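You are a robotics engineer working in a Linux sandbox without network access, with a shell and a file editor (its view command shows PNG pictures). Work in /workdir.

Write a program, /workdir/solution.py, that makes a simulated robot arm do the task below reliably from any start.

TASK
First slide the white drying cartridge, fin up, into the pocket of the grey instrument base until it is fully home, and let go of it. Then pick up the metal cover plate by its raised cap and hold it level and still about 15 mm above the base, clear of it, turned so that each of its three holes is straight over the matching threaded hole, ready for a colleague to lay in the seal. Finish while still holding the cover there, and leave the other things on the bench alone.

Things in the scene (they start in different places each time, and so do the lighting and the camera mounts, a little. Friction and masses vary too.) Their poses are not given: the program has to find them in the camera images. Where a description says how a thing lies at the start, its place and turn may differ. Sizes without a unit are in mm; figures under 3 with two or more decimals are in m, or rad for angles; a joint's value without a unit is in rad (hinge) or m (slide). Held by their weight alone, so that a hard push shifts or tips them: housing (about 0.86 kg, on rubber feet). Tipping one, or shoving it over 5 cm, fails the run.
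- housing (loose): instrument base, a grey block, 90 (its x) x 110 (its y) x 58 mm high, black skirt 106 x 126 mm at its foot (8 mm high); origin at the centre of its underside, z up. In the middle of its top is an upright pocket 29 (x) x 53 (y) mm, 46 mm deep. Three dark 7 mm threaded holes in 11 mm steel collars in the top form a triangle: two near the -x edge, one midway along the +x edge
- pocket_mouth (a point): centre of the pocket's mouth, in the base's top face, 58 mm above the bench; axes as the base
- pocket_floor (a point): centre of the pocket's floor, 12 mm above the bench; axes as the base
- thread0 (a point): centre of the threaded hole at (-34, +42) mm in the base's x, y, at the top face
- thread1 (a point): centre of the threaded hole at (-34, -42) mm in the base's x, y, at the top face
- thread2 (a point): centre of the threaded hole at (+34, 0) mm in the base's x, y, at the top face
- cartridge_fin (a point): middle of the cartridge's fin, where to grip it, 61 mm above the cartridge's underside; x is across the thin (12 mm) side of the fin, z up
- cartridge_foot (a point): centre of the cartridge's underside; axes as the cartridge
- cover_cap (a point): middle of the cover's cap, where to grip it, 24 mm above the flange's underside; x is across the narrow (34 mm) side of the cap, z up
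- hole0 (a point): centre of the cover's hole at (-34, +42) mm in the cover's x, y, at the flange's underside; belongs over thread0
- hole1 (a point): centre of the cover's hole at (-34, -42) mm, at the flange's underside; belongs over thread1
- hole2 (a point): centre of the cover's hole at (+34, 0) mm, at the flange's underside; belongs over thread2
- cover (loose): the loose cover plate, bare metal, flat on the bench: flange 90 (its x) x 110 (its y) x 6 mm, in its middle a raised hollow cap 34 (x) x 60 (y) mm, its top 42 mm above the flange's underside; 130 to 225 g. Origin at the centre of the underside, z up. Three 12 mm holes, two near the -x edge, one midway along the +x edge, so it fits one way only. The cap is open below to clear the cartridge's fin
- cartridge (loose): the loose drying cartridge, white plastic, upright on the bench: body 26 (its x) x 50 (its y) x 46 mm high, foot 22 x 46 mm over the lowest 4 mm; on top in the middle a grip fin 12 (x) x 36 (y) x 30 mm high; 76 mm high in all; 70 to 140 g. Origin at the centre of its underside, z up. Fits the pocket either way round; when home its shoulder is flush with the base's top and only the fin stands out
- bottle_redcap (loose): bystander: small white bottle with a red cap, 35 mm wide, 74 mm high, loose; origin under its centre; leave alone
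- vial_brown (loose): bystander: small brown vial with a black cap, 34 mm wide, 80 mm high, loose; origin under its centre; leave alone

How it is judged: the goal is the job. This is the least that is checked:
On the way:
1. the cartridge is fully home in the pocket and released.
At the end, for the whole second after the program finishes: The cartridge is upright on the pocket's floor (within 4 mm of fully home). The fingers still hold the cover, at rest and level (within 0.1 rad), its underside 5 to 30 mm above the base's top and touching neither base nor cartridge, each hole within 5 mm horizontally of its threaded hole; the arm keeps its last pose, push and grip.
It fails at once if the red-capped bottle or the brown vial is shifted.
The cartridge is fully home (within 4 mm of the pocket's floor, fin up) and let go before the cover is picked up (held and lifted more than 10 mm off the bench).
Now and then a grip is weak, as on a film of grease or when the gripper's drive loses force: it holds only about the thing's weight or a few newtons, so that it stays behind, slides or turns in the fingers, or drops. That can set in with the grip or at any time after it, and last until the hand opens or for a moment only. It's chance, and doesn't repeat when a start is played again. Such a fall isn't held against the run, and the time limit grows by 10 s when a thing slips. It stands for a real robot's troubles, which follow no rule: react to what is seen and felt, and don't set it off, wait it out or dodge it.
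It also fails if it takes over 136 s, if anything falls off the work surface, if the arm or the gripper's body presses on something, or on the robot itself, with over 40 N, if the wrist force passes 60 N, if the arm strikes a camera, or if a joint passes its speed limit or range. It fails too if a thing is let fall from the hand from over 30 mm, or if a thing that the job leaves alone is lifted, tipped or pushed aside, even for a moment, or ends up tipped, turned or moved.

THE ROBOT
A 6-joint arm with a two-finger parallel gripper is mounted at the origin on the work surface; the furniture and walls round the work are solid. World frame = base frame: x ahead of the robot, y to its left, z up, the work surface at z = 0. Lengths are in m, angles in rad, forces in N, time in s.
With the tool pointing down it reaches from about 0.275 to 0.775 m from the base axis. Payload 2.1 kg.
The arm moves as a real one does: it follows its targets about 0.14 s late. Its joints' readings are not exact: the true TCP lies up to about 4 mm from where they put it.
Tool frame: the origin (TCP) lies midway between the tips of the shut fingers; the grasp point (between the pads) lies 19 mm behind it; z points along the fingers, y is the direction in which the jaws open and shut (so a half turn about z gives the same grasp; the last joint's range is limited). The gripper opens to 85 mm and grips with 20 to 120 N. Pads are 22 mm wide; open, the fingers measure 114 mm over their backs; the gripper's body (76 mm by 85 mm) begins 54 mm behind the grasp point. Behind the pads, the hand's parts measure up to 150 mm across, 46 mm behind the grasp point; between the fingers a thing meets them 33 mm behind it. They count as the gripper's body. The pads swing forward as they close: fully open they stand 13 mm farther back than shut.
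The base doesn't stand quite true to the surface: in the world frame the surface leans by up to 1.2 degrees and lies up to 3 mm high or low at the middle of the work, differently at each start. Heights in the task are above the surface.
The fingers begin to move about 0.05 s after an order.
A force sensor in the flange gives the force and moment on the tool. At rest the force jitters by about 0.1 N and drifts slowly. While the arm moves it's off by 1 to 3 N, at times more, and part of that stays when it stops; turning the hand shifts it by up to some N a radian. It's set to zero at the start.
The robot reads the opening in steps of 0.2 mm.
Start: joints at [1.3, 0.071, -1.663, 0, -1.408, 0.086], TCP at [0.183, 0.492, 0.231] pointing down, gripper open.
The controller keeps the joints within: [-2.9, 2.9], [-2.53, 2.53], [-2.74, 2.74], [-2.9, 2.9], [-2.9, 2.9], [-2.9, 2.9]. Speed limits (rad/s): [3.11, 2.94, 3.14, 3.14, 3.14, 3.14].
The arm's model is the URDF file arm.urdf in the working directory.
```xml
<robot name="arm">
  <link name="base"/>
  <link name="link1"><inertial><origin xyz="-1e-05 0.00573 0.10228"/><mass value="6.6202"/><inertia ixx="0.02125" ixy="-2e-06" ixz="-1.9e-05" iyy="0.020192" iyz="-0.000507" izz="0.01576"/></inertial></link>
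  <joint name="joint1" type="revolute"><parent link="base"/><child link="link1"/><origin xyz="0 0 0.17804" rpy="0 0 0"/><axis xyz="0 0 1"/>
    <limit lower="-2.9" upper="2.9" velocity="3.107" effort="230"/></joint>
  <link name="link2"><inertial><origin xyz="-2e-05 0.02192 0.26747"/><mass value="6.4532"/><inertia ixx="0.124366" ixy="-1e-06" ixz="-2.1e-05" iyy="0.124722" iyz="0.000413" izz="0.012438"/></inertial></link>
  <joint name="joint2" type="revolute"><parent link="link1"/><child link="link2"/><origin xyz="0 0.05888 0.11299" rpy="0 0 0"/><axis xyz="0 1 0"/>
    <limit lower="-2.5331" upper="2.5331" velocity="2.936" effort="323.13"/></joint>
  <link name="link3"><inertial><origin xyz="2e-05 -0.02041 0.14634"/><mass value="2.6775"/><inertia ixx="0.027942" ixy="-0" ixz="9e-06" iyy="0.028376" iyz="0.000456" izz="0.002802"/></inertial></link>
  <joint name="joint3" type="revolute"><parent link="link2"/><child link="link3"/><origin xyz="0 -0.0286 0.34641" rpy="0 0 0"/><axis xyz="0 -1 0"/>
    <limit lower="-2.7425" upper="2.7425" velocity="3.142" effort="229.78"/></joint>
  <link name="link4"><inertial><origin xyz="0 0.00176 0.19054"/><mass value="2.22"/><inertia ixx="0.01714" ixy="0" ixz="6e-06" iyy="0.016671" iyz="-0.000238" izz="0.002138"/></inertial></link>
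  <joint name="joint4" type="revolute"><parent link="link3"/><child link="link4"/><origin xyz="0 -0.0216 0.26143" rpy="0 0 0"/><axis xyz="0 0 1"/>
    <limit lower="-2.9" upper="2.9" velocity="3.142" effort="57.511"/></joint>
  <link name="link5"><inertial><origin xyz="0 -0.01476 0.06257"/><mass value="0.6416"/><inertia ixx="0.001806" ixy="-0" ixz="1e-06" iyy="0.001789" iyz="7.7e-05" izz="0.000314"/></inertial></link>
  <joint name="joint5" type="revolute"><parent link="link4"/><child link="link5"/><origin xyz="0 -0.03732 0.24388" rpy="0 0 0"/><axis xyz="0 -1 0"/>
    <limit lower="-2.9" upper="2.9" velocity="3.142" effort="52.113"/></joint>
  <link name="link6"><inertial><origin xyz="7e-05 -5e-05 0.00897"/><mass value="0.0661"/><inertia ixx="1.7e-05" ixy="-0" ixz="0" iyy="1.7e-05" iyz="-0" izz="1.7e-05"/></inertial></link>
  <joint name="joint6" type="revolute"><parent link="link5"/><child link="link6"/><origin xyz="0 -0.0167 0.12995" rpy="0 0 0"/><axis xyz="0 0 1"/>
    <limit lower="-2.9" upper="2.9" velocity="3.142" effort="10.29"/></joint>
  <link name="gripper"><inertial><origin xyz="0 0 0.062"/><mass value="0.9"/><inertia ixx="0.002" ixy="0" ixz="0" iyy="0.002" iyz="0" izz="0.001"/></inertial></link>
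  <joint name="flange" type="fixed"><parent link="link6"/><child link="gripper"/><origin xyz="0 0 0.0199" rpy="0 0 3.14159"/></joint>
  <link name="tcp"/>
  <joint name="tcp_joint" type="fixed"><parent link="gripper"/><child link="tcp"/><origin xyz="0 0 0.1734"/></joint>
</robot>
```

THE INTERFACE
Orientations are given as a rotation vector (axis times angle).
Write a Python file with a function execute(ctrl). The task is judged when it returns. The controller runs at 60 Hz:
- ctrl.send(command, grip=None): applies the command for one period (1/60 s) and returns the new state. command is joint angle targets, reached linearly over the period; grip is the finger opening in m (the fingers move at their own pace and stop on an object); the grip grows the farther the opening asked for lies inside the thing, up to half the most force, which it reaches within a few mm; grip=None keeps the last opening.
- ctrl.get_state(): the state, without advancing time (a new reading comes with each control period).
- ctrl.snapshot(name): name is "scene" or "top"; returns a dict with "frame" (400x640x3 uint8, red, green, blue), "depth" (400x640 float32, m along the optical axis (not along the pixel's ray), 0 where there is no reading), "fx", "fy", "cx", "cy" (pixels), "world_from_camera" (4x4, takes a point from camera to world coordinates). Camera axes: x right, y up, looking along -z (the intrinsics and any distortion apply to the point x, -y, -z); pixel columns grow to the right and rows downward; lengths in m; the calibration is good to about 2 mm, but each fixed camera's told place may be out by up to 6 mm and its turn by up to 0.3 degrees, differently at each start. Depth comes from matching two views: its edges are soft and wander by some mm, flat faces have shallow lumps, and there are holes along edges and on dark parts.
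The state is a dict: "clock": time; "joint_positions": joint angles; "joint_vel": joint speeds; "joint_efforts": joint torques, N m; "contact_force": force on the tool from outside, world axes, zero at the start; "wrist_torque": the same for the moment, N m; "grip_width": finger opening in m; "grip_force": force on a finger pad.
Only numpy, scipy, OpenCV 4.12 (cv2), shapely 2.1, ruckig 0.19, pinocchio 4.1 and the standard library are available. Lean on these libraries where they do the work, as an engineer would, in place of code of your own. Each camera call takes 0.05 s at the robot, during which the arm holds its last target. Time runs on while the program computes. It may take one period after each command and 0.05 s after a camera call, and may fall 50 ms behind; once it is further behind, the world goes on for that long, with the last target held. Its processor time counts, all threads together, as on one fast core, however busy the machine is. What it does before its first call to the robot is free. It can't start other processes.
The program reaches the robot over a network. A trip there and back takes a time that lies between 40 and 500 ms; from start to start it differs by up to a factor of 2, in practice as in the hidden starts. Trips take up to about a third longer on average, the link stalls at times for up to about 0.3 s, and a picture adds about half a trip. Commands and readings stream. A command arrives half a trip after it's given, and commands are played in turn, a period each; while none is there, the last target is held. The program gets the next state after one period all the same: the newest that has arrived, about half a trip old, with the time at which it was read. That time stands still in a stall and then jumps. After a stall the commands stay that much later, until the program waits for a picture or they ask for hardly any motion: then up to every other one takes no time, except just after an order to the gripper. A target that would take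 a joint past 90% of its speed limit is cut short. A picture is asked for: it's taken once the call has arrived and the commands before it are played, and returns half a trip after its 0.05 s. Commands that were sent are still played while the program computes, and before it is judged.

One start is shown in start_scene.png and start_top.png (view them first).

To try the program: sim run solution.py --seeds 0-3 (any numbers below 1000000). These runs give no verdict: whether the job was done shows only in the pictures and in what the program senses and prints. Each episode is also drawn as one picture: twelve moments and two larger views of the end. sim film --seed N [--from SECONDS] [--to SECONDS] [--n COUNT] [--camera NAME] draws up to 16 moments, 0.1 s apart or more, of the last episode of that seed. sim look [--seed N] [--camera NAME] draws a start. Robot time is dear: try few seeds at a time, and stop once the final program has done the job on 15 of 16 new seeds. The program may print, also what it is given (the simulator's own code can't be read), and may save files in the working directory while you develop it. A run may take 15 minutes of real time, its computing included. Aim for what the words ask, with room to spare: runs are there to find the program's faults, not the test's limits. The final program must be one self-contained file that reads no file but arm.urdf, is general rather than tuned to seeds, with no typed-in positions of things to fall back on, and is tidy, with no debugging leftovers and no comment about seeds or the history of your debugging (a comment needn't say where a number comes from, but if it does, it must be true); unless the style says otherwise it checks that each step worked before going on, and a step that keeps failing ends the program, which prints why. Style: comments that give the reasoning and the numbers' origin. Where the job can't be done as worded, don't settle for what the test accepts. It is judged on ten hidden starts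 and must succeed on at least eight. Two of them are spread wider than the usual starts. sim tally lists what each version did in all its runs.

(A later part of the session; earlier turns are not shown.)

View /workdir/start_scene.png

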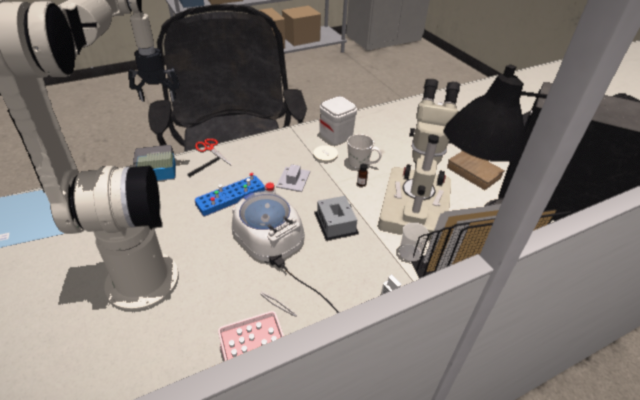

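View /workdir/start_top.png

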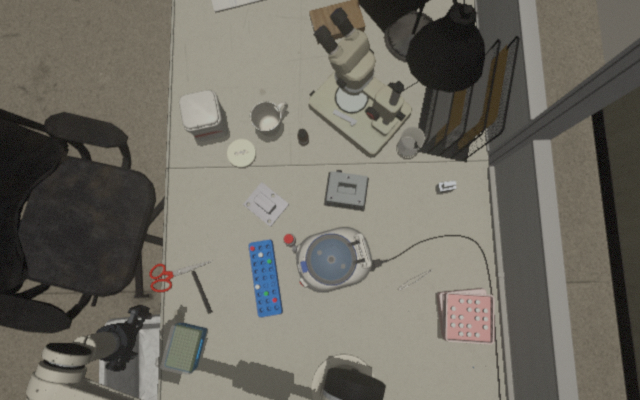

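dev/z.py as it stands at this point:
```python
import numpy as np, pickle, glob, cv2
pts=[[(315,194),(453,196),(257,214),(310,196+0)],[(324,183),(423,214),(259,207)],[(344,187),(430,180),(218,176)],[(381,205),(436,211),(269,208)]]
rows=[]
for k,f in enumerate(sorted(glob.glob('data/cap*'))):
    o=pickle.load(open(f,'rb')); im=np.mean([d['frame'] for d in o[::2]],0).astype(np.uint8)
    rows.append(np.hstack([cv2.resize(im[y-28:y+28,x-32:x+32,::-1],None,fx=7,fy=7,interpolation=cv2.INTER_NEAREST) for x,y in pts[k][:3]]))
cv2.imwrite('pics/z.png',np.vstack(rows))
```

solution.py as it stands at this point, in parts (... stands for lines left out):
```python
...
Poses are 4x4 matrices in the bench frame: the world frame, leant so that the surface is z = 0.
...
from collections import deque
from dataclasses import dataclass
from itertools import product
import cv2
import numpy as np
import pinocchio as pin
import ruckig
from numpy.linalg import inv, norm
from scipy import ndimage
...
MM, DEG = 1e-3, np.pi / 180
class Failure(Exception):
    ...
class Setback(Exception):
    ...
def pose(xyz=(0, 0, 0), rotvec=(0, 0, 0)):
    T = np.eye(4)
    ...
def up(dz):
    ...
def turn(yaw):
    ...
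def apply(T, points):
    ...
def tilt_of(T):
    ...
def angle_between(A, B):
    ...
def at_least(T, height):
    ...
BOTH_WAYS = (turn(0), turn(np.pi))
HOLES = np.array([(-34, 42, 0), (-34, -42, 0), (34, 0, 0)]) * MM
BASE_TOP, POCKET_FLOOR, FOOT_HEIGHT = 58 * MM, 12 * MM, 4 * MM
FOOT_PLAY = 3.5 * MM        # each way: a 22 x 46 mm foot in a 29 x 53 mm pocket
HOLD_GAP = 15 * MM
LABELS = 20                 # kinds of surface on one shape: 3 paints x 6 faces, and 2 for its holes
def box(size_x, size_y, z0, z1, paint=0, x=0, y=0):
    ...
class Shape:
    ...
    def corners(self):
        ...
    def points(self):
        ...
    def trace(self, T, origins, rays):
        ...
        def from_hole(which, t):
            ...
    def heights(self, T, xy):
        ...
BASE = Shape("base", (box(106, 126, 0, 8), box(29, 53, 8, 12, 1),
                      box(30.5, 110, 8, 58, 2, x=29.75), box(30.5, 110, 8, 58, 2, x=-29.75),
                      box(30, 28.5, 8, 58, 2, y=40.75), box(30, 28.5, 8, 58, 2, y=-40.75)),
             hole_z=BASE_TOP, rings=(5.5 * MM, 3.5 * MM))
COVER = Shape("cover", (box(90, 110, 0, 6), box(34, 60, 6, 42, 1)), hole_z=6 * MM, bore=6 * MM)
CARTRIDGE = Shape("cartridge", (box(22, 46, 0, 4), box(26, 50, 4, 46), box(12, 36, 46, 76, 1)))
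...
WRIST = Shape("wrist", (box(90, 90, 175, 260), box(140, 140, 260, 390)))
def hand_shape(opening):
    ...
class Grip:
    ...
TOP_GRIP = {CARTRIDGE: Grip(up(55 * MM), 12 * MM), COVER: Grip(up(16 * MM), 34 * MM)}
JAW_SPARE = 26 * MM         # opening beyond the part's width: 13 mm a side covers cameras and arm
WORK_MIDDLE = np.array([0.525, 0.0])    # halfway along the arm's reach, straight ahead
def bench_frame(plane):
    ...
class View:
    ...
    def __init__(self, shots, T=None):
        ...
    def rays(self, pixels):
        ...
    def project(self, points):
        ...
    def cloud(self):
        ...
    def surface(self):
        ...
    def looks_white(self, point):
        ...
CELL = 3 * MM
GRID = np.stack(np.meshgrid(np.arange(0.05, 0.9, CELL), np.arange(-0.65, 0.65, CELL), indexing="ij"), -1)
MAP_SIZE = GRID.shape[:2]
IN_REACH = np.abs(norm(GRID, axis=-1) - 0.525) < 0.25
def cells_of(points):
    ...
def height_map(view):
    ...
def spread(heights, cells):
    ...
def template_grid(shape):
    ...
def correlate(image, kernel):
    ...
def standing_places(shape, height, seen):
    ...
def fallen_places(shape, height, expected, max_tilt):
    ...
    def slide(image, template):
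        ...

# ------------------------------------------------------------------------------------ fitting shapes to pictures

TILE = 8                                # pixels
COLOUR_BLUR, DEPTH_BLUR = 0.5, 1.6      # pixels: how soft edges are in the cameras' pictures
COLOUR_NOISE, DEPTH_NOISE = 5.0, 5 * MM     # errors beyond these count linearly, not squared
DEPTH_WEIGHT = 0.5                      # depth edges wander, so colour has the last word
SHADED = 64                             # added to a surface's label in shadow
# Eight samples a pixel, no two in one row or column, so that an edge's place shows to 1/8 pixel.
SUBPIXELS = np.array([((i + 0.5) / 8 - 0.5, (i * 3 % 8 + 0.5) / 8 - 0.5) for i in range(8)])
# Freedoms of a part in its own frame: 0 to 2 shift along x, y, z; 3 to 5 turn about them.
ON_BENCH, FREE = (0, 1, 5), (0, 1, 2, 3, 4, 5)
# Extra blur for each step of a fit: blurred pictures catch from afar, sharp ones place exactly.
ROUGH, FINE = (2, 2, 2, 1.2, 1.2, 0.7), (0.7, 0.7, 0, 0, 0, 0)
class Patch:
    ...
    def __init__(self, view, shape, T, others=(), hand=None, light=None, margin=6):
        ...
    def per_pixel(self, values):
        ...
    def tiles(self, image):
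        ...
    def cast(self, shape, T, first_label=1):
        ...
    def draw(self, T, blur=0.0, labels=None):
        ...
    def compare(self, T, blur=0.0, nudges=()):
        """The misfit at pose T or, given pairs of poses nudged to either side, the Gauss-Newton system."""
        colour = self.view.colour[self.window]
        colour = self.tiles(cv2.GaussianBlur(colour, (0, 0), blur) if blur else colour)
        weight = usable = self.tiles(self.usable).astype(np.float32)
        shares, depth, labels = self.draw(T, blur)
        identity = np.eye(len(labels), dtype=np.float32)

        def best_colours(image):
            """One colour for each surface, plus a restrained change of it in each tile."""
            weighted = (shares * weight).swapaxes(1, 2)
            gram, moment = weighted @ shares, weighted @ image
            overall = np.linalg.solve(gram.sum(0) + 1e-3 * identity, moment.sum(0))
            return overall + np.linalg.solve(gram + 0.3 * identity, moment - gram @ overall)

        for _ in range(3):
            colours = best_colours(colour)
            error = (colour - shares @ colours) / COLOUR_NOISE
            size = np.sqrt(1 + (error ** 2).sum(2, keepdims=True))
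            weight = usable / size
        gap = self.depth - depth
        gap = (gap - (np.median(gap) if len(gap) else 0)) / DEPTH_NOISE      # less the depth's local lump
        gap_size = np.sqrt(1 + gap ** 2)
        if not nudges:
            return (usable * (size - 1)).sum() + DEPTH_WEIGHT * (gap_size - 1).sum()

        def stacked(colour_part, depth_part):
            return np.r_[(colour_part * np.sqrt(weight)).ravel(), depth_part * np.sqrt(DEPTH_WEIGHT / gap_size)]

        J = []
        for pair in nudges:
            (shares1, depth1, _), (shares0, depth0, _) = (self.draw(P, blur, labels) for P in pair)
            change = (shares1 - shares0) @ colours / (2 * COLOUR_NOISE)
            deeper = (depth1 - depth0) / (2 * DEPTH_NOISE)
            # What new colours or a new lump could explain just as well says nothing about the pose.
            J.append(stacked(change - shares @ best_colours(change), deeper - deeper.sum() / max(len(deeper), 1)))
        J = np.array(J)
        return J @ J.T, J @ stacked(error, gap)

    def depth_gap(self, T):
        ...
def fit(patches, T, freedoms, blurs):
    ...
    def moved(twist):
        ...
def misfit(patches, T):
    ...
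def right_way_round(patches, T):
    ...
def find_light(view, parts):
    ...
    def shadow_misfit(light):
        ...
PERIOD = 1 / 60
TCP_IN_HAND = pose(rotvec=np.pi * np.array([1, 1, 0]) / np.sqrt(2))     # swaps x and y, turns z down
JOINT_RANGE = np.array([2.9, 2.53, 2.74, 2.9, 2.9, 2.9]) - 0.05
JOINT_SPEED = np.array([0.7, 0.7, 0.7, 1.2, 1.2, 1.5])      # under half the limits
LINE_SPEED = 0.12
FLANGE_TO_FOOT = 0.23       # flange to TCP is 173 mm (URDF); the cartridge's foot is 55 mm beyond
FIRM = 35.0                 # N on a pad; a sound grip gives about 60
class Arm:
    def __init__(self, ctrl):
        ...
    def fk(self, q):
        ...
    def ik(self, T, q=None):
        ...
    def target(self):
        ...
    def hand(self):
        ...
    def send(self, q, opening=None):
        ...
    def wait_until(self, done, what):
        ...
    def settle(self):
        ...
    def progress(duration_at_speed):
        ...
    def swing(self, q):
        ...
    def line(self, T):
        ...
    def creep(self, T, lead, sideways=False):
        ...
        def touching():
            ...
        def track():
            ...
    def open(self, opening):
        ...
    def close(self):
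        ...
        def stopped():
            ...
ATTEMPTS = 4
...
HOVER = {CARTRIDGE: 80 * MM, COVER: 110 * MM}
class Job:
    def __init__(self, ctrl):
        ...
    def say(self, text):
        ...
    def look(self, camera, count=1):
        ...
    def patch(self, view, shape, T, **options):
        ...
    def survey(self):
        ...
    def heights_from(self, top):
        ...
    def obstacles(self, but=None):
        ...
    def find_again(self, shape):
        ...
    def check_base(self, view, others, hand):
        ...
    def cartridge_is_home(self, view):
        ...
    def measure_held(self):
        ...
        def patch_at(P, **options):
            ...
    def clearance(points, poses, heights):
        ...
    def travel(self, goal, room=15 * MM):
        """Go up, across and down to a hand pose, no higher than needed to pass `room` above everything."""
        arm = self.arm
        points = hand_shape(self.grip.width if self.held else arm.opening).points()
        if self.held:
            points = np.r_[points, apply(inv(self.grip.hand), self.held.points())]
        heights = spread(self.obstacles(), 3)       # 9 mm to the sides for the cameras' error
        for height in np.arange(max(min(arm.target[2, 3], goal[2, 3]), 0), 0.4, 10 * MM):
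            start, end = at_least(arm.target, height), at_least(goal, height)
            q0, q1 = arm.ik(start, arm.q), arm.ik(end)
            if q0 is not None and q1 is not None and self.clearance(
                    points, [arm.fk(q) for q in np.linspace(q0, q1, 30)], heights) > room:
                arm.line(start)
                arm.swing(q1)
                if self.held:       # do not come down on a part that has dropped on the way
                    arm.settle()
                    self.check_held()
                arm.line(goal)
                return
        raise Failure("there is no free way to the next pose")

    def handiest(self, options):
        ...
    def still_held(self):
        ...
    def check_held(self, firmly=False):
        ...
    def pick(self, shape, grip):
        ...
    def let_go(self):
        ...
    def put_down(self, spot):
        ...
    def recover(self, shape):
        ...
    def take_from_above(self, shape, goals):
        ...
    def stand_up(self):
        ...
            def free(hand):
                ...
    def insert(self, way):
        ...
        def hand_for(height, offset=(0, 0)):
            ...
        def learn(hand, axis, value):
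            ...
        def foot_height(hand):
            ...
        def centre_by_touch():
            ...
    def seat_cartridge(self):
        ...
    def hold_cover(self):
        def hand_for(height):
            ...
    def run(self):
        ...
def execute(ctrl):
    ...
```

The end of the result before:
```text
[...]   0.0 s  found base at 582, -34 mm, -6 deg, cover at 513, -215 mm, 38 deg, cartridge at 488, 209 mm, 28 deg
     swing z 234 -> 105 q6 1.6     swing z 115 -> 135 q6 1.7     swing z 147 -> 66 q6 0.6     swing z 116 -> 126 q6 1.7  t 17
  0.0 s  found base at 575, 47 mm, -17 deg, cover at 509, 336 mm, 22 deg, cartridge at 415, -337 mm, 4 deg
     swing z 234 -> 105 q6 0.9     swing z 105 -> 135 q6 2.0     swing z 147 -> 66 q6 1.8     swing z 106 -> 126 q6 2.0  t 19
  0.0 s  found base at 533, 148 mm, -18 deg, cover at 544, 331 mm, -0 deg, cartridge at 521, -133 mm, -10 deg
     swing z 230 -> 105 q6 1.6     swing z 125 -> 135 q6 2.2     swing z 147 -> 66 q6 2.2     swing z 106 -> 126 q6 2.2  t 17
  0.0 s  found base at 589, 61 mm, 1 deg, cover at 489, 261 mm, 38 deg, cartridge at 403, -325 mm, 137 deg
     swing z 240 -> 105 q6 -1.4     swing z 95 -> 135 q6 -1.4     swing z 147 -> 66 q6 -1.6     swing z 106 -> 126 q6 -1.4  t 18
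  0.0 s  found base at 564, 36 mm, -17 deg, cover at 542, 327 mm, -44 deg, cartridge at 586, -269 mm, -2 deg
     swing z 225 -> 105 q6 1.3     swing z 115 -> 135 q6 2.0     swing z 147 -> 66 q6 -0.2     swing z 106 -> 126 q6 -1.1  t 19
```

```bash
cd /workdir; python - <<'E'
s=open('solution.py').read()
s=s.replace("""        for height in np.arange(max(min(arm.target[2, 3], goal[2, 3]), 0), 0.4, 10 * MM):
""","""        # A part travels level, so that it is at full height before it comes near anything.
        lowest = (max if self.held else min)(arm.target[2, 3], goal[2, 3])
        for height in np.arange(lowest, 0.4, 10 * MM):
""")
open('solution.py','w').write(s)
E
cat > dev/wrap.py <<'E'

import pickle,time,traceback
class Rec:
    def __init__(s,c): s.c=c; s.shots=[]; s.log=[]; s.hook=None
    def get_state(s): return s.c.get_state()
    def snapshot(s,n):
        d=s.c.snapshot(n); j=s.job; s.shots.append((n,d,dict(s.c.get_state()),{k.name:v for k,v in j.parts.items()},j.held and j.held.name,j.grip and (j.grip.hand,j.grip.width),j.arm.hand)); return d
    def send(s,q,g=None):
        if s.hook: q,g=s.hook(s,q,g)
        st=s.c.send(q,g); s.log.append((q,g,dict(st))); return st
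HOOK=None; TRUTH=True; PATCH=None
def execute(ctrl):
    r=Rec(ctrl); job=Job(r); r.job=job; r.hook=HOOK
    if PATCH: PATCH(job)
    try:
        job.run()
        if TRUTH:
            a=job.arm; job.say('DONE'); h=a.target; t=a.creep(up(-.03)@h,4*MM); print('true gap',None if t is None else round((h-t)[2,3]*1e3,1))
            job.let_go(); job.travel(a.fk(a.q_start)); a.settle(); top=job.look('top',2); B=job.parts[BASE]
            T=fit([Patch(top,COVER,B@up(.058),[(BASE,B)],light=job.light)],B@up(.058),ON_BENCH,ROUGH+FINE)
            p=Patch(top,COVER,T,[(BASE,B)],light=job.light); D=inv(B)@T
            print('true hole miss',np.round((apply(D,HOLES)-HOLES)[:,:2].ravel()*1e3,1),'flip margin',round(p.compare(T@BOTH_WAYS[1])-p.compare(T)))
    except Exception: traceback.print_exc(file=__import__('sys').stdout)
    f='data/run_%d.pkl'%(time.time()*1e6%1e11); print(f)
    pickle.dump(dict(shots=r.shots,log=r.log,cams=job.cameras,light=job.light,bench=job.arm.bench),open(f,'wb'))
E
cat solution.py dev/wrap.py > dev/w.py; sim run dev/w.py --seeds 1,2,11,20
```

```text
seed 1: ran (66.72 s, 7.99 s of it while the program computed)
  peaks (forces smoothed over 0.04 s; joint_speed as a share of its limit): {'wrist_N': 34.77, 'joint_speed': 0.35}
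  printed:
      0.0 s  found base at 553, -25 mm, 18 deg, cover at 573, -286 mm, 12 deg, cartridge at 590, 350 mm, 4 deg
     12.7 s  holding the cartridge
     15.8 s  cartridge seen [-1.7  0.8  0. ] mm from where expected, tilted 0.0 deg
     30.3 s  stopped with the foot 0.6 mm above the pocket's floor
     33.4 s  the cartridge is home and let go
     41.7 s  holding the cover
     44.7 s  cover seen [ 0.6 -0.4  0. ] mm from where expected, tilted 0.3 deg
     52.6 s  cover seen [ 0.2 -0.5  0. ] mm from where expected, tilted 0.0 deg
     52.6 s  holding the cover 15 mm above the base, holes within 0.6 mm
     52.6 s  DONE
    true gap 15.9
    true hole miss [-1.7 -1.4 -0.5 -1.4 -1.1 -0.5] flip margin 422
    data/run_21236309790.pkl
seed 2: ran (72.2 s, 9.28 s of it while the program computed)
  peaks (forces smoothed over 0.04 s; joint_speed as a share of its limit): {'wrist_N': 24.97, 'joint_speed': 0.4}
  printed:
      0.0 s  found base at 544, 77 mm, -16 deg, cover at 532, -349 mm, -55 deg, cartridge at 486, 247 mm, 144 deg
     12.0 s  holding the cartridge
     14.7 s  cartridge seen [ 0.5  1.2 -0. ] mm from where expected, tilted 0.0 deg
     27.9 s  stopped with the foot 0.8 mm above the pocket's floor
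     30.9 s  the cartridge is home and let go
     39.0 s  holding the cover
     42.4 s  cover seen [ 0.3  0.3 -0. ] mm from where expected, tilted 0.6 deg
     49.2 s  cover seen [-2.4 -5.5  0.4] mm from where expected, tilted 6.4 deg
     53.4 s  cover seen [ 2.2  6.8 -0.1] mm from where expected, tilted 4.6 deg
     56.9 s  cover seen [-1.7 -2.2 -0. ] mm from where expected, tilted 1.4 deg
     58.8 s  attempt 1: the cover will not stay over the threaded holes
    Traceback (most recent call last):
      File "/workdir/dev/w.py", line 1129, in execute
        job.run()
        ~~~~~~~^^
      File "/workdir/dev/w.py", line 1099, in run
        self.recover(shape)
        ~~~~~~~~~~~~^^^^^^^
      File "/workdir/dev/w.py", line 933, in recover
        self.find_again(shape)
        ~~~~~~~~~~~~~~~^^^^^^^
      File "/workdir/dev/w.py", line 745, in find_again
        places = fallen_places(shape, self.heights_from(top), self.obstacles(), (45 if shape is COVER else 90) * DEG)
      File "/workdir/dev/w.py", line 312, in fallen_places
        lift = (slide(height, mask) - top.sum()) / mask.sum()
                ~~~~~^^^^^^^^^^^^^^
      File "/workdir/dev/w.py", line 301, in slide
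        return cv2.matchTemplate(image, template.astype(np.float32), cv2.TM_CCORR)
               ~~~~~~~~~~~~~~~~~^^^^^^^^^^^^^^^^^^^^^^^^^^^^^^^^^^^^^^^^^^^^^^^^^^
    cv2.error: OpenCV(4.12.0) /io/opencv/modules/imgproc/src/templmatch.cpp:1179: error: (-215:Assertion failed) _img.size().height <= _templ.size().height && _img.size().width <= _templ.size().width in function 'matchTemplate'
    
    data/run_21248229133.pkl
seed 11: ran (70.81 s, 8.05 s of it while the program computed)
  peaks (forces smoothed over 0.04 s; joint_speed as a share of its limit): {'wrist_N': 31.01, 'joint_speed': 0.45}
  printed:
      0.0 s  found base at 521, -49 mm, -19 deg, cover at 500, 263 mm, -24 deg, cartridge at 615, -254 mm, 22 deg
     14.6 s  holding the cartridge
     17.5 s  cartridge seen [-6.4 -1.5 -0. ] mm from where expected, tilted 0.0 deg
     33.3 s  stopped with the foot -0.8 mm above the pocket's floor
     36.5 s  the cartridge is home and let go
     45.4 s  holding the cover
     48.9 s  cover seen [-5.4  1.2 -0. ] mm from where expected, tilted 0.6 deg
     57.0 s  cover seen [0.3 0.3 0. ] mm from where expected, tilted 0.2 deg
     57.0 s  holding the cover 15 mm above the base, holes within 0.4 mm
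     57.0 s  DONE
    true gap 14.8
    true hole miss [-0.1  0.3  0.1  0.3  0.   0.5] flip margin 389
    data/run_21240896896.pkl
seed 20: ran (74.44 s, 8.28 s of it while the program computed)
  peaks (forces smoothed over 0.04 s; joint_speed as a share of its limit): {'wrist_N': 32.93, 'joint_speed': 0.29}
  printed:
      0.0 s  found base at 589, 61 mm, 1 deg, cover at 489, 261 mm, 38 deg, cartridge at 403, -325 mm, 138 deg
     14.5 s  holding the cartridge
     17.9 s  cartridge seen [-2. -2.  0.] mm from where expected, tilted 0.0 deg
     33.3 s  stopped with the foot 1.6 mm above the pocket's floor
     36.6 s  the cartridge is home and let go
     45.2 s  holding the cover
     48.4 s  cover seen [-0.4 -3.  -0. ] mm from where expected, tilted 0.7 deg
     56.4 s  cover seen [-0.3  2.1 -0. ] mm from where expected, tilted 0.6 deg
     60.6 s  cover seen [ 0.5 -0.5 -0. ] mm from where expected, tilted 0.8 deg
     60.6 s  holding the cover 15 mm above the base, holes within 0.9 mm
     60.6 s  DONE
    true gap 14.7
    true hole miss [ 0.6  0.1 -1.9  0.1 -0.7 -1.9] flip margin 482
    data/run_21247223262.pkl
seed 1 drawn, picture: /workdir/pics/film_22_1.png
seed 2 drawn, picture: /workdir/pics/film_22_2.png
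seed 11 drawn, picture: /workdir/pics/film_22_11.png
seed 20 drawn, picture: /workdir/pics/film_22_20.png
4 run
```

```bash
cd /workdir; wc -l solution.py; cat > dev/rv.py <<'E'
import sys,glob,pickle,time; sys.path.insert(0,'.')
from solution import *
np.set_printoptions(linewidth=200,precision=2,suppress=True)
SH={s.name:s for s in(BASE,COVER,CARTRIDGE)}
def pic(p,T,n=72):
    sh=p.draw(T)[0]; c=p.tiles(p.view.colour[p.window]); u=p.tiles(p.usable).astype(np.float32); W=(sh*u).swapaxes(1,2); G=W@sh; m=W@c; I=np.eye(G.shape[1])
    o=np.linalg.solve(G.sum(0)+1e-3*I,m.sum(0)); m=sh@(o+np.linalg.solve(G+.3*I,m-G@o))*u
    un=lambda a:a.reshape(p.h//8,p.w//8,8,8,-1).swapaxes(1,2).reshape(p.h,p.w,-1)[:n,:n,::-1]
    out=np.zeros((n,2*n,3),np.uint8); c=un(c); out[:c.shape[0],:c.shape[1]]=c; out[:c.shape[0],n:n+c.shape[1]]=np.clip(un(m),0,255); return out
def six(T): return np.r_[T[:3,3]*1e3,np.degrees(pin.log3(T[:3,:3]))]
if __name__=='__main__':
    e=pickle.load(open(sys.argv[1],'rb')); ims=[]
    for n,d,st,parts,held,grip,hand in e['shots'][3:]:
        v=View([d],e['cams'][n]); u,w=v.project(apply(parts['base'],[0,0,.08])).astype(int); print(n,st['clock'],held,st['grip_force'],st['grip_width'])
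        ims.append(cv2.resize(d['frame'][w-45:w+45,u-45:u+45,::-1],None,fx=5,fy=5,interpolation=0))
    ims+=[ims[0]*0]*(-len(ims)%4)
    cv2.imwrite('pics/z.png',np.vstack([np.hstack(ims[i:i+4]) for i in range(0,len(ims),4)]))
    last=None
    for q,g,s in e['log']:
        k=(round(s['grip_force']/8),round(norm(s['contact_force'])/7))
        if k!=last: print('%.2f'%s['clock'],s['contact_force'],round(s['grip_force']),round(s['grip_width']*1e3,1))
        last=k
E
python dev/rv.py data/run_21248229133.pkl
```

View /workdir/pics/z.png

```text
1113 solution.py
scene 15.1167 cartridge 60.49072623252869 0.010763
scene 31.4667 None 0.0 0.038014
scene 42.8917 cover 61.480316519737244 0.032976
scene 49.75 cover 61.51543468236923 0.032976
scene 53.8833 cover 61.465789675712585 0.032976
scene 57.3833 cover 61.46468997001648 0.032976
top 69.55 None 0.0 0.059998
top 70.1333 None 0.0 0.059998
scene 70.5917 None 0.0 0.059998
4.92 [ 0.22 -0.09  0.14] 0 85.4
10.38 [-2.32 -1.45  6.38] 62 10.8
10.39 [-0.54  1.37 12.98] 63 10.8
10.47 [-1.38  0.35 10.37] 62 10.8
10.49 [-1.57  0.25 10.51] 62 10.8
10.53 [-1.46  0.44 10.38] 62 10.8
10.54 [-1.47  0.36 10.59] 62 10.8
11.08 [-1.32  0.28  9.81] 62 10.8
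11.12 [-0.21  0.13  2.81] 61 10.8
27.19 [-0.5   0.91  3.96] 61 10.8
27.35 [-2.91  0.28 11.95] 62 10.8
27.44 [-4.44 -0.07 16.99] 63 10.8
27.60 [-6.44 -0.46 25.11] 64 10.8
27.67 [-5.71 -0.39 22.38] 64 10.8
27.72 [-4.07 -0.37 15.23] 63 10.8
28.25 [ 0.39 -0.38  4.9 ] 38 11.2
28.26 [ 0.09 -0.67  0.45] 4 12.1
37.37 [ 2.91 -3.48  4.05] 62 33.0
37.38 [-2.93  1.37 11.58] 63 33.0
37.41 [-1.23 -0.84  6.25] 63 33.0
38.16 [-0.28 -1.29  2.94] 62 33.0
38.29 [-1.68 -1.35 -2.86] 61 33.0
38.31 [-1.7  -1.24 -2.67] 61 33.0
39.67 [-0.97 -1.68 -2.96] 62 33.0
39.68 [-1.01 -1.3  -2.92] 62 33.0
40.77 [-1.4  -2.71 -2.12] 62 33.0
40.79 [-1.62 -2.37 -1.6 ] 62 33.0
40.81 [-2.19 -2.36 -1.69] 62 33.0
40.91 [-0.21 -2.07 -2.57] 61 33.0
40.94 [-1.21 -2.43 -2.5 ] 61 33.0
40.96 [-0.29 -2.17 -2.34] 61 33.0
41.03 [-1.73 -2.3  -2.31] 61 33.0
41.08 [-0.08 -0.79 -3.31] 61 33.0
41.42 [-0.05 -1.63 -3.28] 61 33.0
41.44 [ 0.03 -1.52 -2.7 ] 61 33.0
63.02 [-0.99  0.91  3.71] 62 33.0
63.18 [-2.54  1.32 10.72] 63 33.0
63.38 [-3.34  1.19 17.53] 64 33.0
63.49 [-1.97  0.28 15.44] 64 33.0
63.54 [-0.21 -1.54 10.23] 63 33.0
64.08 [-0.03 -0.21  0.54] 0 37.8
```

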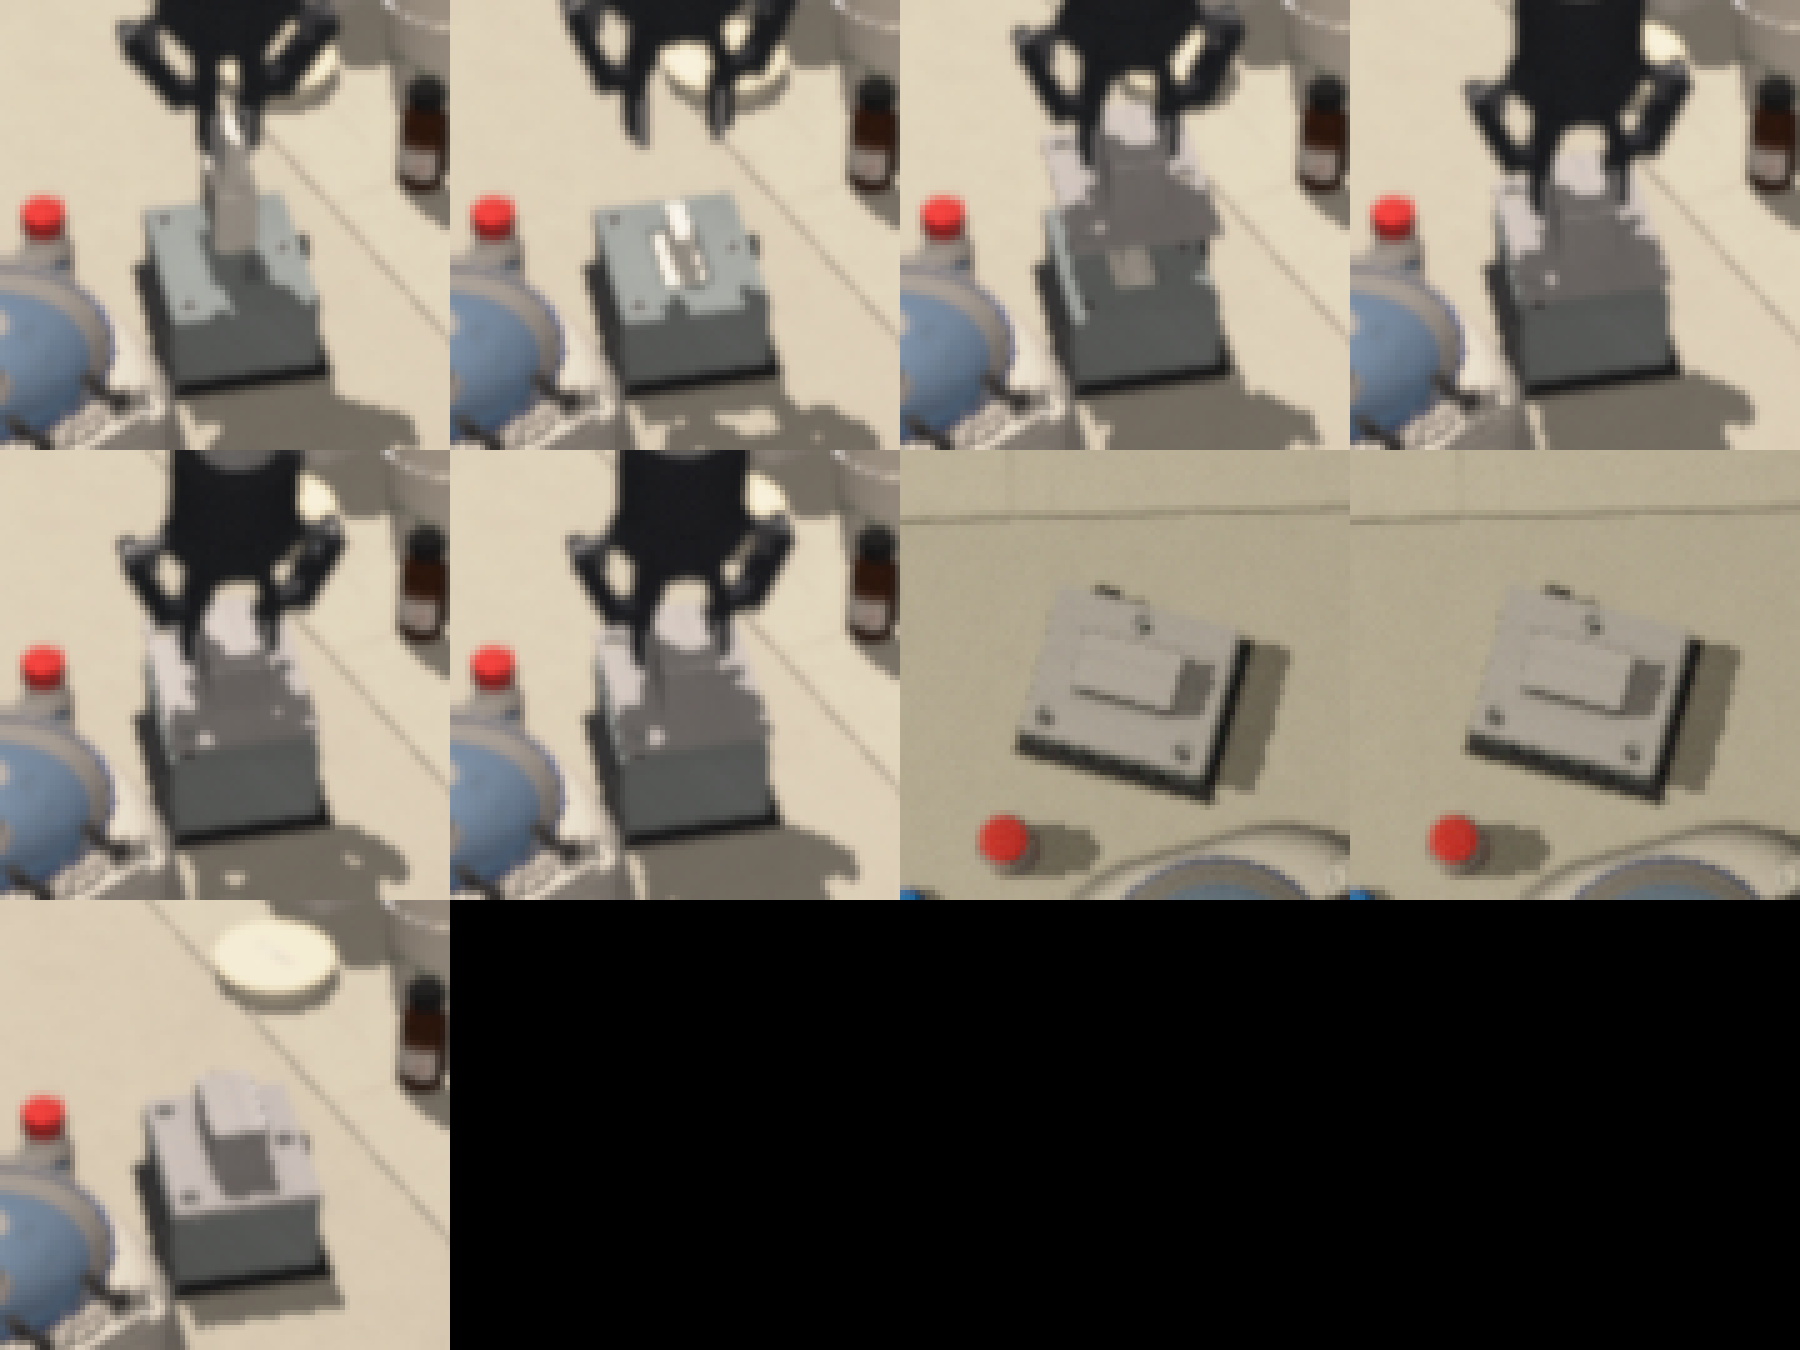

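```bash
cd /workdir; python - <<'E'
s=open('solution.py').read()
s=s.replace("""        colour = self.view.colour[self.window]
        colour = self.tiles(""","""        colour = self.view.colour[self.window] @ COLOUR_AXES
        colour = self.tiles(""")
s=s.replace("weight = usable / size\n","weight = usable / size ** POW\n")
s=s.replace("return (usable * (size - 1)).sum()","return (usable * (size - 1 if POW==1 else np.log(size))).sum()")
s=s.replace("SHADED = 64","POW=1; COLOUR_AXES=np.eye(3,dtype=np.float32)\nSHADED = 64")
open('dev/sx.py','w').write(s)
E
cat > dev/t6.py <<'E'
import sys,glob,pickle,time; sys.path.insert(0,'dev')
import sx as S
from sx import *
from multiprocessing import Pool
np.set_printoptions(linewidth=220,precision=1,suppress=True)
SH={s.name:s for s in(BASE,COVER,CARTRIDGE)}
cases=[]
for f in sorted(glob.glob('data/run*')):
    e=pickle.load(open(f,'rb')); first={}
    for n,d,st,parts,held,grip,hand in e['shots']:
        if not held: continue
        g=first.setdefault(held,grip); cases.append((f[-8:-4],View([d],e['cams'][n]),SH[held],hand@inv(g[0]),g,[(SH[k],v) for k,v in parts.items() if k!='cover'],e['light']))
def run(cfg):
    lum,chroma,S.POW,S.DEPTH_WEIGHT=cfg
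    S.COLOUR_AXES=(np.array([[1,1,1],[1,0,-1],[1,-2,1]]).T/np.sqrt([3,2,6])*[lum,chroma,chroma]).astype(np.float32); out=[]
    for f,v,sh,T0,g,oth,L in cases:
        mk=lambda T,**k:Patch(v,sh,T,oth,(hand_shape(g[1]),T@g[0]),L,**k)
        T=fit([mk(T0,margin=10)],T0,(0,1),ROUGH); p=mk(T); T=fit([p],T,(0,1),FINE)
        ps=[fit([p],T@pose((0,0,.03))@pose(rotvec=(a*DEG,0,0))@pose((0,0,-.03)),(0,1,3),FINE+FINE[2:]) for a in (-5,0,5)]
        P=min(ps,key=p.compare); d=inv(T0)@T
        out.append('%s %s xy %s pitch %s gain %.0f%% gap %.1f'%(f,sh.name[:3],d[:2,3]*1e3,np.array([pin.log3((inv(T0)@P)[:3,:3])[0]/DEG for P in ps]),100*(1-p.compare(P)/p.compare(T)),p.depth_gap(T)*1e3))
    return out
if __name__=='__main__':
    cf=eval(sys.argv[1])
    R=Pool(4).map(run,cf); print(cf)
    for r in zip(*R): print(' | '.join(x.ljust(66)[(0 if i==0 else 9):] for i,x in enumerate(r)))
E
export OMP_NUM_THREADS=1; python dev/t6.py "[(1,1,1,.5),(.5,2,1,.5),(1,1,2,.5)]";python dev/t6.py "[(.5,2,2,.5),(.5,2,2,1.5),(.3,2,1,1.5)]"
```

```text
[(1, 1, 1, 0.5), (0.5, 2, 1, 0.5), (1, 1, 2, 0.5)]
9790 car xy [-1.4  1.2] pitch [1.7 1.7 1.8] gain 3% gap -0.5       | xy [-1.4  1.4] pitch [1.9 1.9 1.8] gain 2% gap -0.7       | xy [-1.5  1.2] pitch [1.1 1.4 1.5] gain 3% gap -0.4      
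9790 cov xy [ 0.4 -0.4] pitch [-0.3 -0.3 -0.4] gain 0% gap -2.2    | xy [ 0.7 -0.4] pitch [-0.6 -0.6 -0.6] gain 1% gap -2.4    | xy [ 0.6 -0.4] pitch [-0.6 -0.6 -0.6] gain 0% gap -2.3   
9790 cov xy [ 0.6 -0.9] pitch [-0.4 -0.4 -0.4] gain -0% gap -2.5   | xy [ 0.8 -1. ] pitch [-0.4 -0.3 -0.3] gain 0% gap -2.5    | xy [ 0.9 -1. ] pitch [-0.8 -0.6 -0.6] gain 0% gap -2.6   
6896 car xy [-5.6 -3.5] pitch [-3.8 -1.4 -0.6] gain 0% gap -3.1    | xy [-5.3 -3.1] pitch [-0.5 -0.6 -0.6] gain 0% gap -3.7    | xy [-5.2 -3.5] pitch [-1.6 -2.6 -2. ] gain 0% gap -3.2   
6896 cov xy [-5.4 -0.3] pitch [-1.7 -0.8 -0.8] gain 1% gap -1.5    | xy [-5.9 -0.1] pitch [-0.6 -0.9 -0.7] gain 0% gap -1.5    | xy [-6.  -0.1] pitch [-1.5 -1.5 -0.3] gain 0% gap -1.5   
6896 cov xy [-5.3  0.3] pitch [-3.  -1.6 -1.6] gain 2% gap -1.6    | xy [-5.4  0.3] pitch [-2.5 -2.  -1.7] gain 1% gap -1.5    | xy [-5.4  0.3] pitch [-1.8 -1.5 -1.2] gain 1% gap -1.6   
3262 car xy [2. 2.] pitch [-3.  -3.1 -3. ] gain 1% gap 0.0         | xy [1.4 2.7] pitch [-3.3 -2.9 -3.1] gain 0% gap -0.2      | xy [1.2 3.8] pitch [-1.2  0.1  2.9] gain -0% gap 0.5     
3262 cov xy [-0.5 -3.2] pitch [0.7 0.7 0.7] gain 0% gap -1.7       | xy [-0.3 -3.5] pitch [0.6 0.5 0.4] gain 0% gap -1.6       | xy [-0.2 -4. ] pitch [-0.8 -0.7 -0.7] gain 0% gap -1.5   
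3262 cov xy [-0.6 -1.1] pitch [-0.1 -0.  -0. ] gain 0% gap -3.2    | xy [-0.1 -1.9] pitch [0.1 0.2 0.2] gain 0% gap -3.2       | xy [ 1.3 -2.4] pitch [0.2 0.2 0.2] gain 0% gap -3.0      
3262 cov xy [-0.6 -2.3] pitch [0.5 0.5 0.5] gain 0% gap -1.7       | xy [ 0.1 -1.8] pitch [0.7 0.7 0.7] gain 0% gap -1.8       | xy [ 0.5 -1.7] pitch [ 0.1  0.1 -0.1] gain -0% gap -1.8  
9133 car xy [-0.1 -1.3] pitch [5.1 2.7 4.5] gain 1% gap -3.2       | xy [ 0.2 -0.9] pitch [2.2 2.4 2. ] gain 1% gap -2.5       | xy [ 0.4 -0.7] pitch [1.7 2.5 2.7] gain 2% gap -2.2      
9133 cov xy [0.3 0.6] pitch [-0.7 -0.5  1.5] gain 0% gap -2.4      | xy [-0.2  1.3] pitch [-0.3 -0.4 -0.4] gain 1% gap -2.6    | xy [-0.1  1.5] pitch [-1.9 -0.8  1. ] gain 2% gap -2.6   
9133 cov xy [-0.5  1.1] pitch [-4.4 -2.9  0.9] gain 2% gap -3.9    | xy [0.4 1.4] pitch [-2.5 -2.1 -2.6] gain 2% gap -4.3      | xy [0.5 1.6] pitch [-3.1 -1.1  0.7] gain 2% gap -4.5     
9133 cov xy [-0.5  1.5] pitch [-2.8  0.6 -0.9] gain 1% gap -1.3    | xy [-0.1  1.5] pitch [-2.7 -0.7 -0.7] gain -0% gap -1.3   | xy [0.3 0.8] pitch [0.6 1.2 1.1] gain 2% gap -1.3        
9133 cov xy [-1.1 -0.4] pitch [-1.6  2.   2.6] gain 5% gap -1.7    | xy [-0.6 -0.4] pitch [-0.5  1.7  2. ] gain 2% gap -1.8    | xy [-0.7 -0.4] pitch [-1.9  0.4  2.1] gain 2% gap -1.7   
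[(0.5, 2, 2, 0.5), (0.5, 2, 2, 1.5), (0.3, 2, 1, 1.5)]
9790 car xy [-1.5  1.4] pitch [1.8 1.8 1.8] gain 2% gap -0.7       | xy [-1.8  1.3] pitch [1.8 2.  2. ] gain 3% gap -0.3       | xy [-1.6  1.3] pitch [2.2 2.2 2.3] gain 3% gap -0.5      
9790 cov xy [ 0.7 -0.4] pitch [-0.8 -0.8 -0.7] gain 0% gap -2.4    | xy [ 0.9 -0.5] pitch [-0.8 -0.8 -0.8] gain 1% gap -2.5    | xy [ 0.8 -0.5] pitch [-0.7 -0.7 -0.7] gain 1% gap -2.4   
9790 cov xy [ 0.9 -1.2] pitch [-0.5 -0.5 -0.5] gain -0% gap -2.5   | xy [ 1.  -1.4] pitch [-0.3 -0.3 -0.3] gain 0% gap -2.4    | xy [ 1.  -1.4] pitch [-0.3 -0.3 -0.3] gain 0% gap -2.5   
6896 car xy [-5.1 -3. ] pitch [-7.7 -0.8  1.5] gain 0% gap -3.7    | xy [-4.7 -2.9] pitch [-4.6 -5.5 -1.8] gain 0% gap -4.3    | xy [-4.7 -2.6] pitch [-5.1 -5.4 -5. ] gain 1% gap -4.6   
6896 cov xy [-6.4  0. ] pitch [-1.7 -1.7 -1.6] gain 1% gap -1.4    | xy [-7.3  0.3] pitch [-1.8 -1.9 -1.8] gain 2% gap -1.3    | xy [-7.1  0.3] pitch [-2.4 -2.  -2.2] gain 2% gap -1.4   
6896 cov xy [-5.5  0.3] pitch [-1.9 -1.9 -1.9] gain 2% gap -1.6    | xy [-5.5  0.9] pitch [-1.9 -1.8 -2. ] gain 2% gap -1.8    | xy [-5.5  0.9] pitch [-1.9 -2.  -2. ] gain 3% gap -1.8   
3262 car xy [1.2 5. ] pitch [-1.  -1.3  0.2] gain 0% gap 1.2       | xy [1.  5.5] pitch [-2.6  1.8  2.1] gain 0% gap 1.2       | xy [1.2 5.3] pitch [-4.2 -4.3 -4.2] gain 0% gap 1.1      
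3262 cov xy [ 0.2 -3.9] pitch [-0.8 -0.6 -0.6] gain 0% gap -1.4    | xy [ 0.6 -4.1] pitch [-1.3 -1.3 -1.3] gain 0% gap -1.6    | xy [ 0.5 -4.1] pitch [-1.  -1.  -0.9] gain 1% gap -1.6   
3262 cov xy [ 1.1 -2.8] pitch [-0.  -0.  -0.1] gain 0% gap -2.8    | xy [ 1.6 -2.8] pitch [ 0.   0.  -0.4] gain 0% gap -2.8    | xy [ 1.5 -2.9] pitch [ 0.1  0.1 -0.1] gain -0% gap -2.7  
3262 cov xy [ 0.8 -1.6] pitch [0.2 0.2 0.2] gain -0% gap -1.9      | xy [ 1.4 -1.3] pitch [-0.1 -0.  -0.1] gain 0% gap -2.2    | xy [ 1.3 -1.3] pitch [0.  0.1 0.2] gain 0% gap -2.2      
9133 car xy [ 0.7 -0.2] pitch [-4.8  5.5  5.5] gain 1% gap -1.9    | xy [1.4 1.4] pitch [3.4 3.9 4.4] gain 1% gap 0.2          | xy [1.3 1.1] pitch [1.1 0.6 4.2] gain 1% gap -0.1        
9133 cov xy [-0.4  1.5] pitch [-0.5 -0.5 -0.6] gain 0% gap -2.6    | xy [-0.5  1.4] pitch [-1.1 -1.1 -1.2] gain 0% gap -2.6    | xy [-0.5  1.4] pitch [-1.1 -1.1 -1.1] gain 1% gap -2.6   
9133 cov xy [0.7 1.5] pitch [-2.8 -2.8 -2.7] gain 3% gap -4.5      | xy [1.1 0.1] pitch [-3.  -3.1 -3.1] gain 2% gap -4.1      | xy [0.9 0.3] pitch [-2.3 -2.4 -2.3] gain 2% gap -4.1     
9133 cov xy [0.5 1. ] pitch [-1.6 -1.7 -0.9] gain 1% gap -1.6      | xy [ 0.8 -0.1] pitch [-1.8 -1.9 -1.8] gain 2% gap -1.4    | xy [ 0.7 -0. ] pitch [-2.  -2.  -2.1] gain 1% gap -1.4   
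9133 cov xy [-0.7 -0.5] pitch [-0.3 -0.   0.6] gain 2% gap -1.7    | xy [-0.4 -0.9] pitch [-1.4 -1.1 -1.1] gain 0% gap -1.5    | xy [-0.5 -0.7] pitch [-1.4 -1.6 -1.7] gain 0% gap -1.6
```

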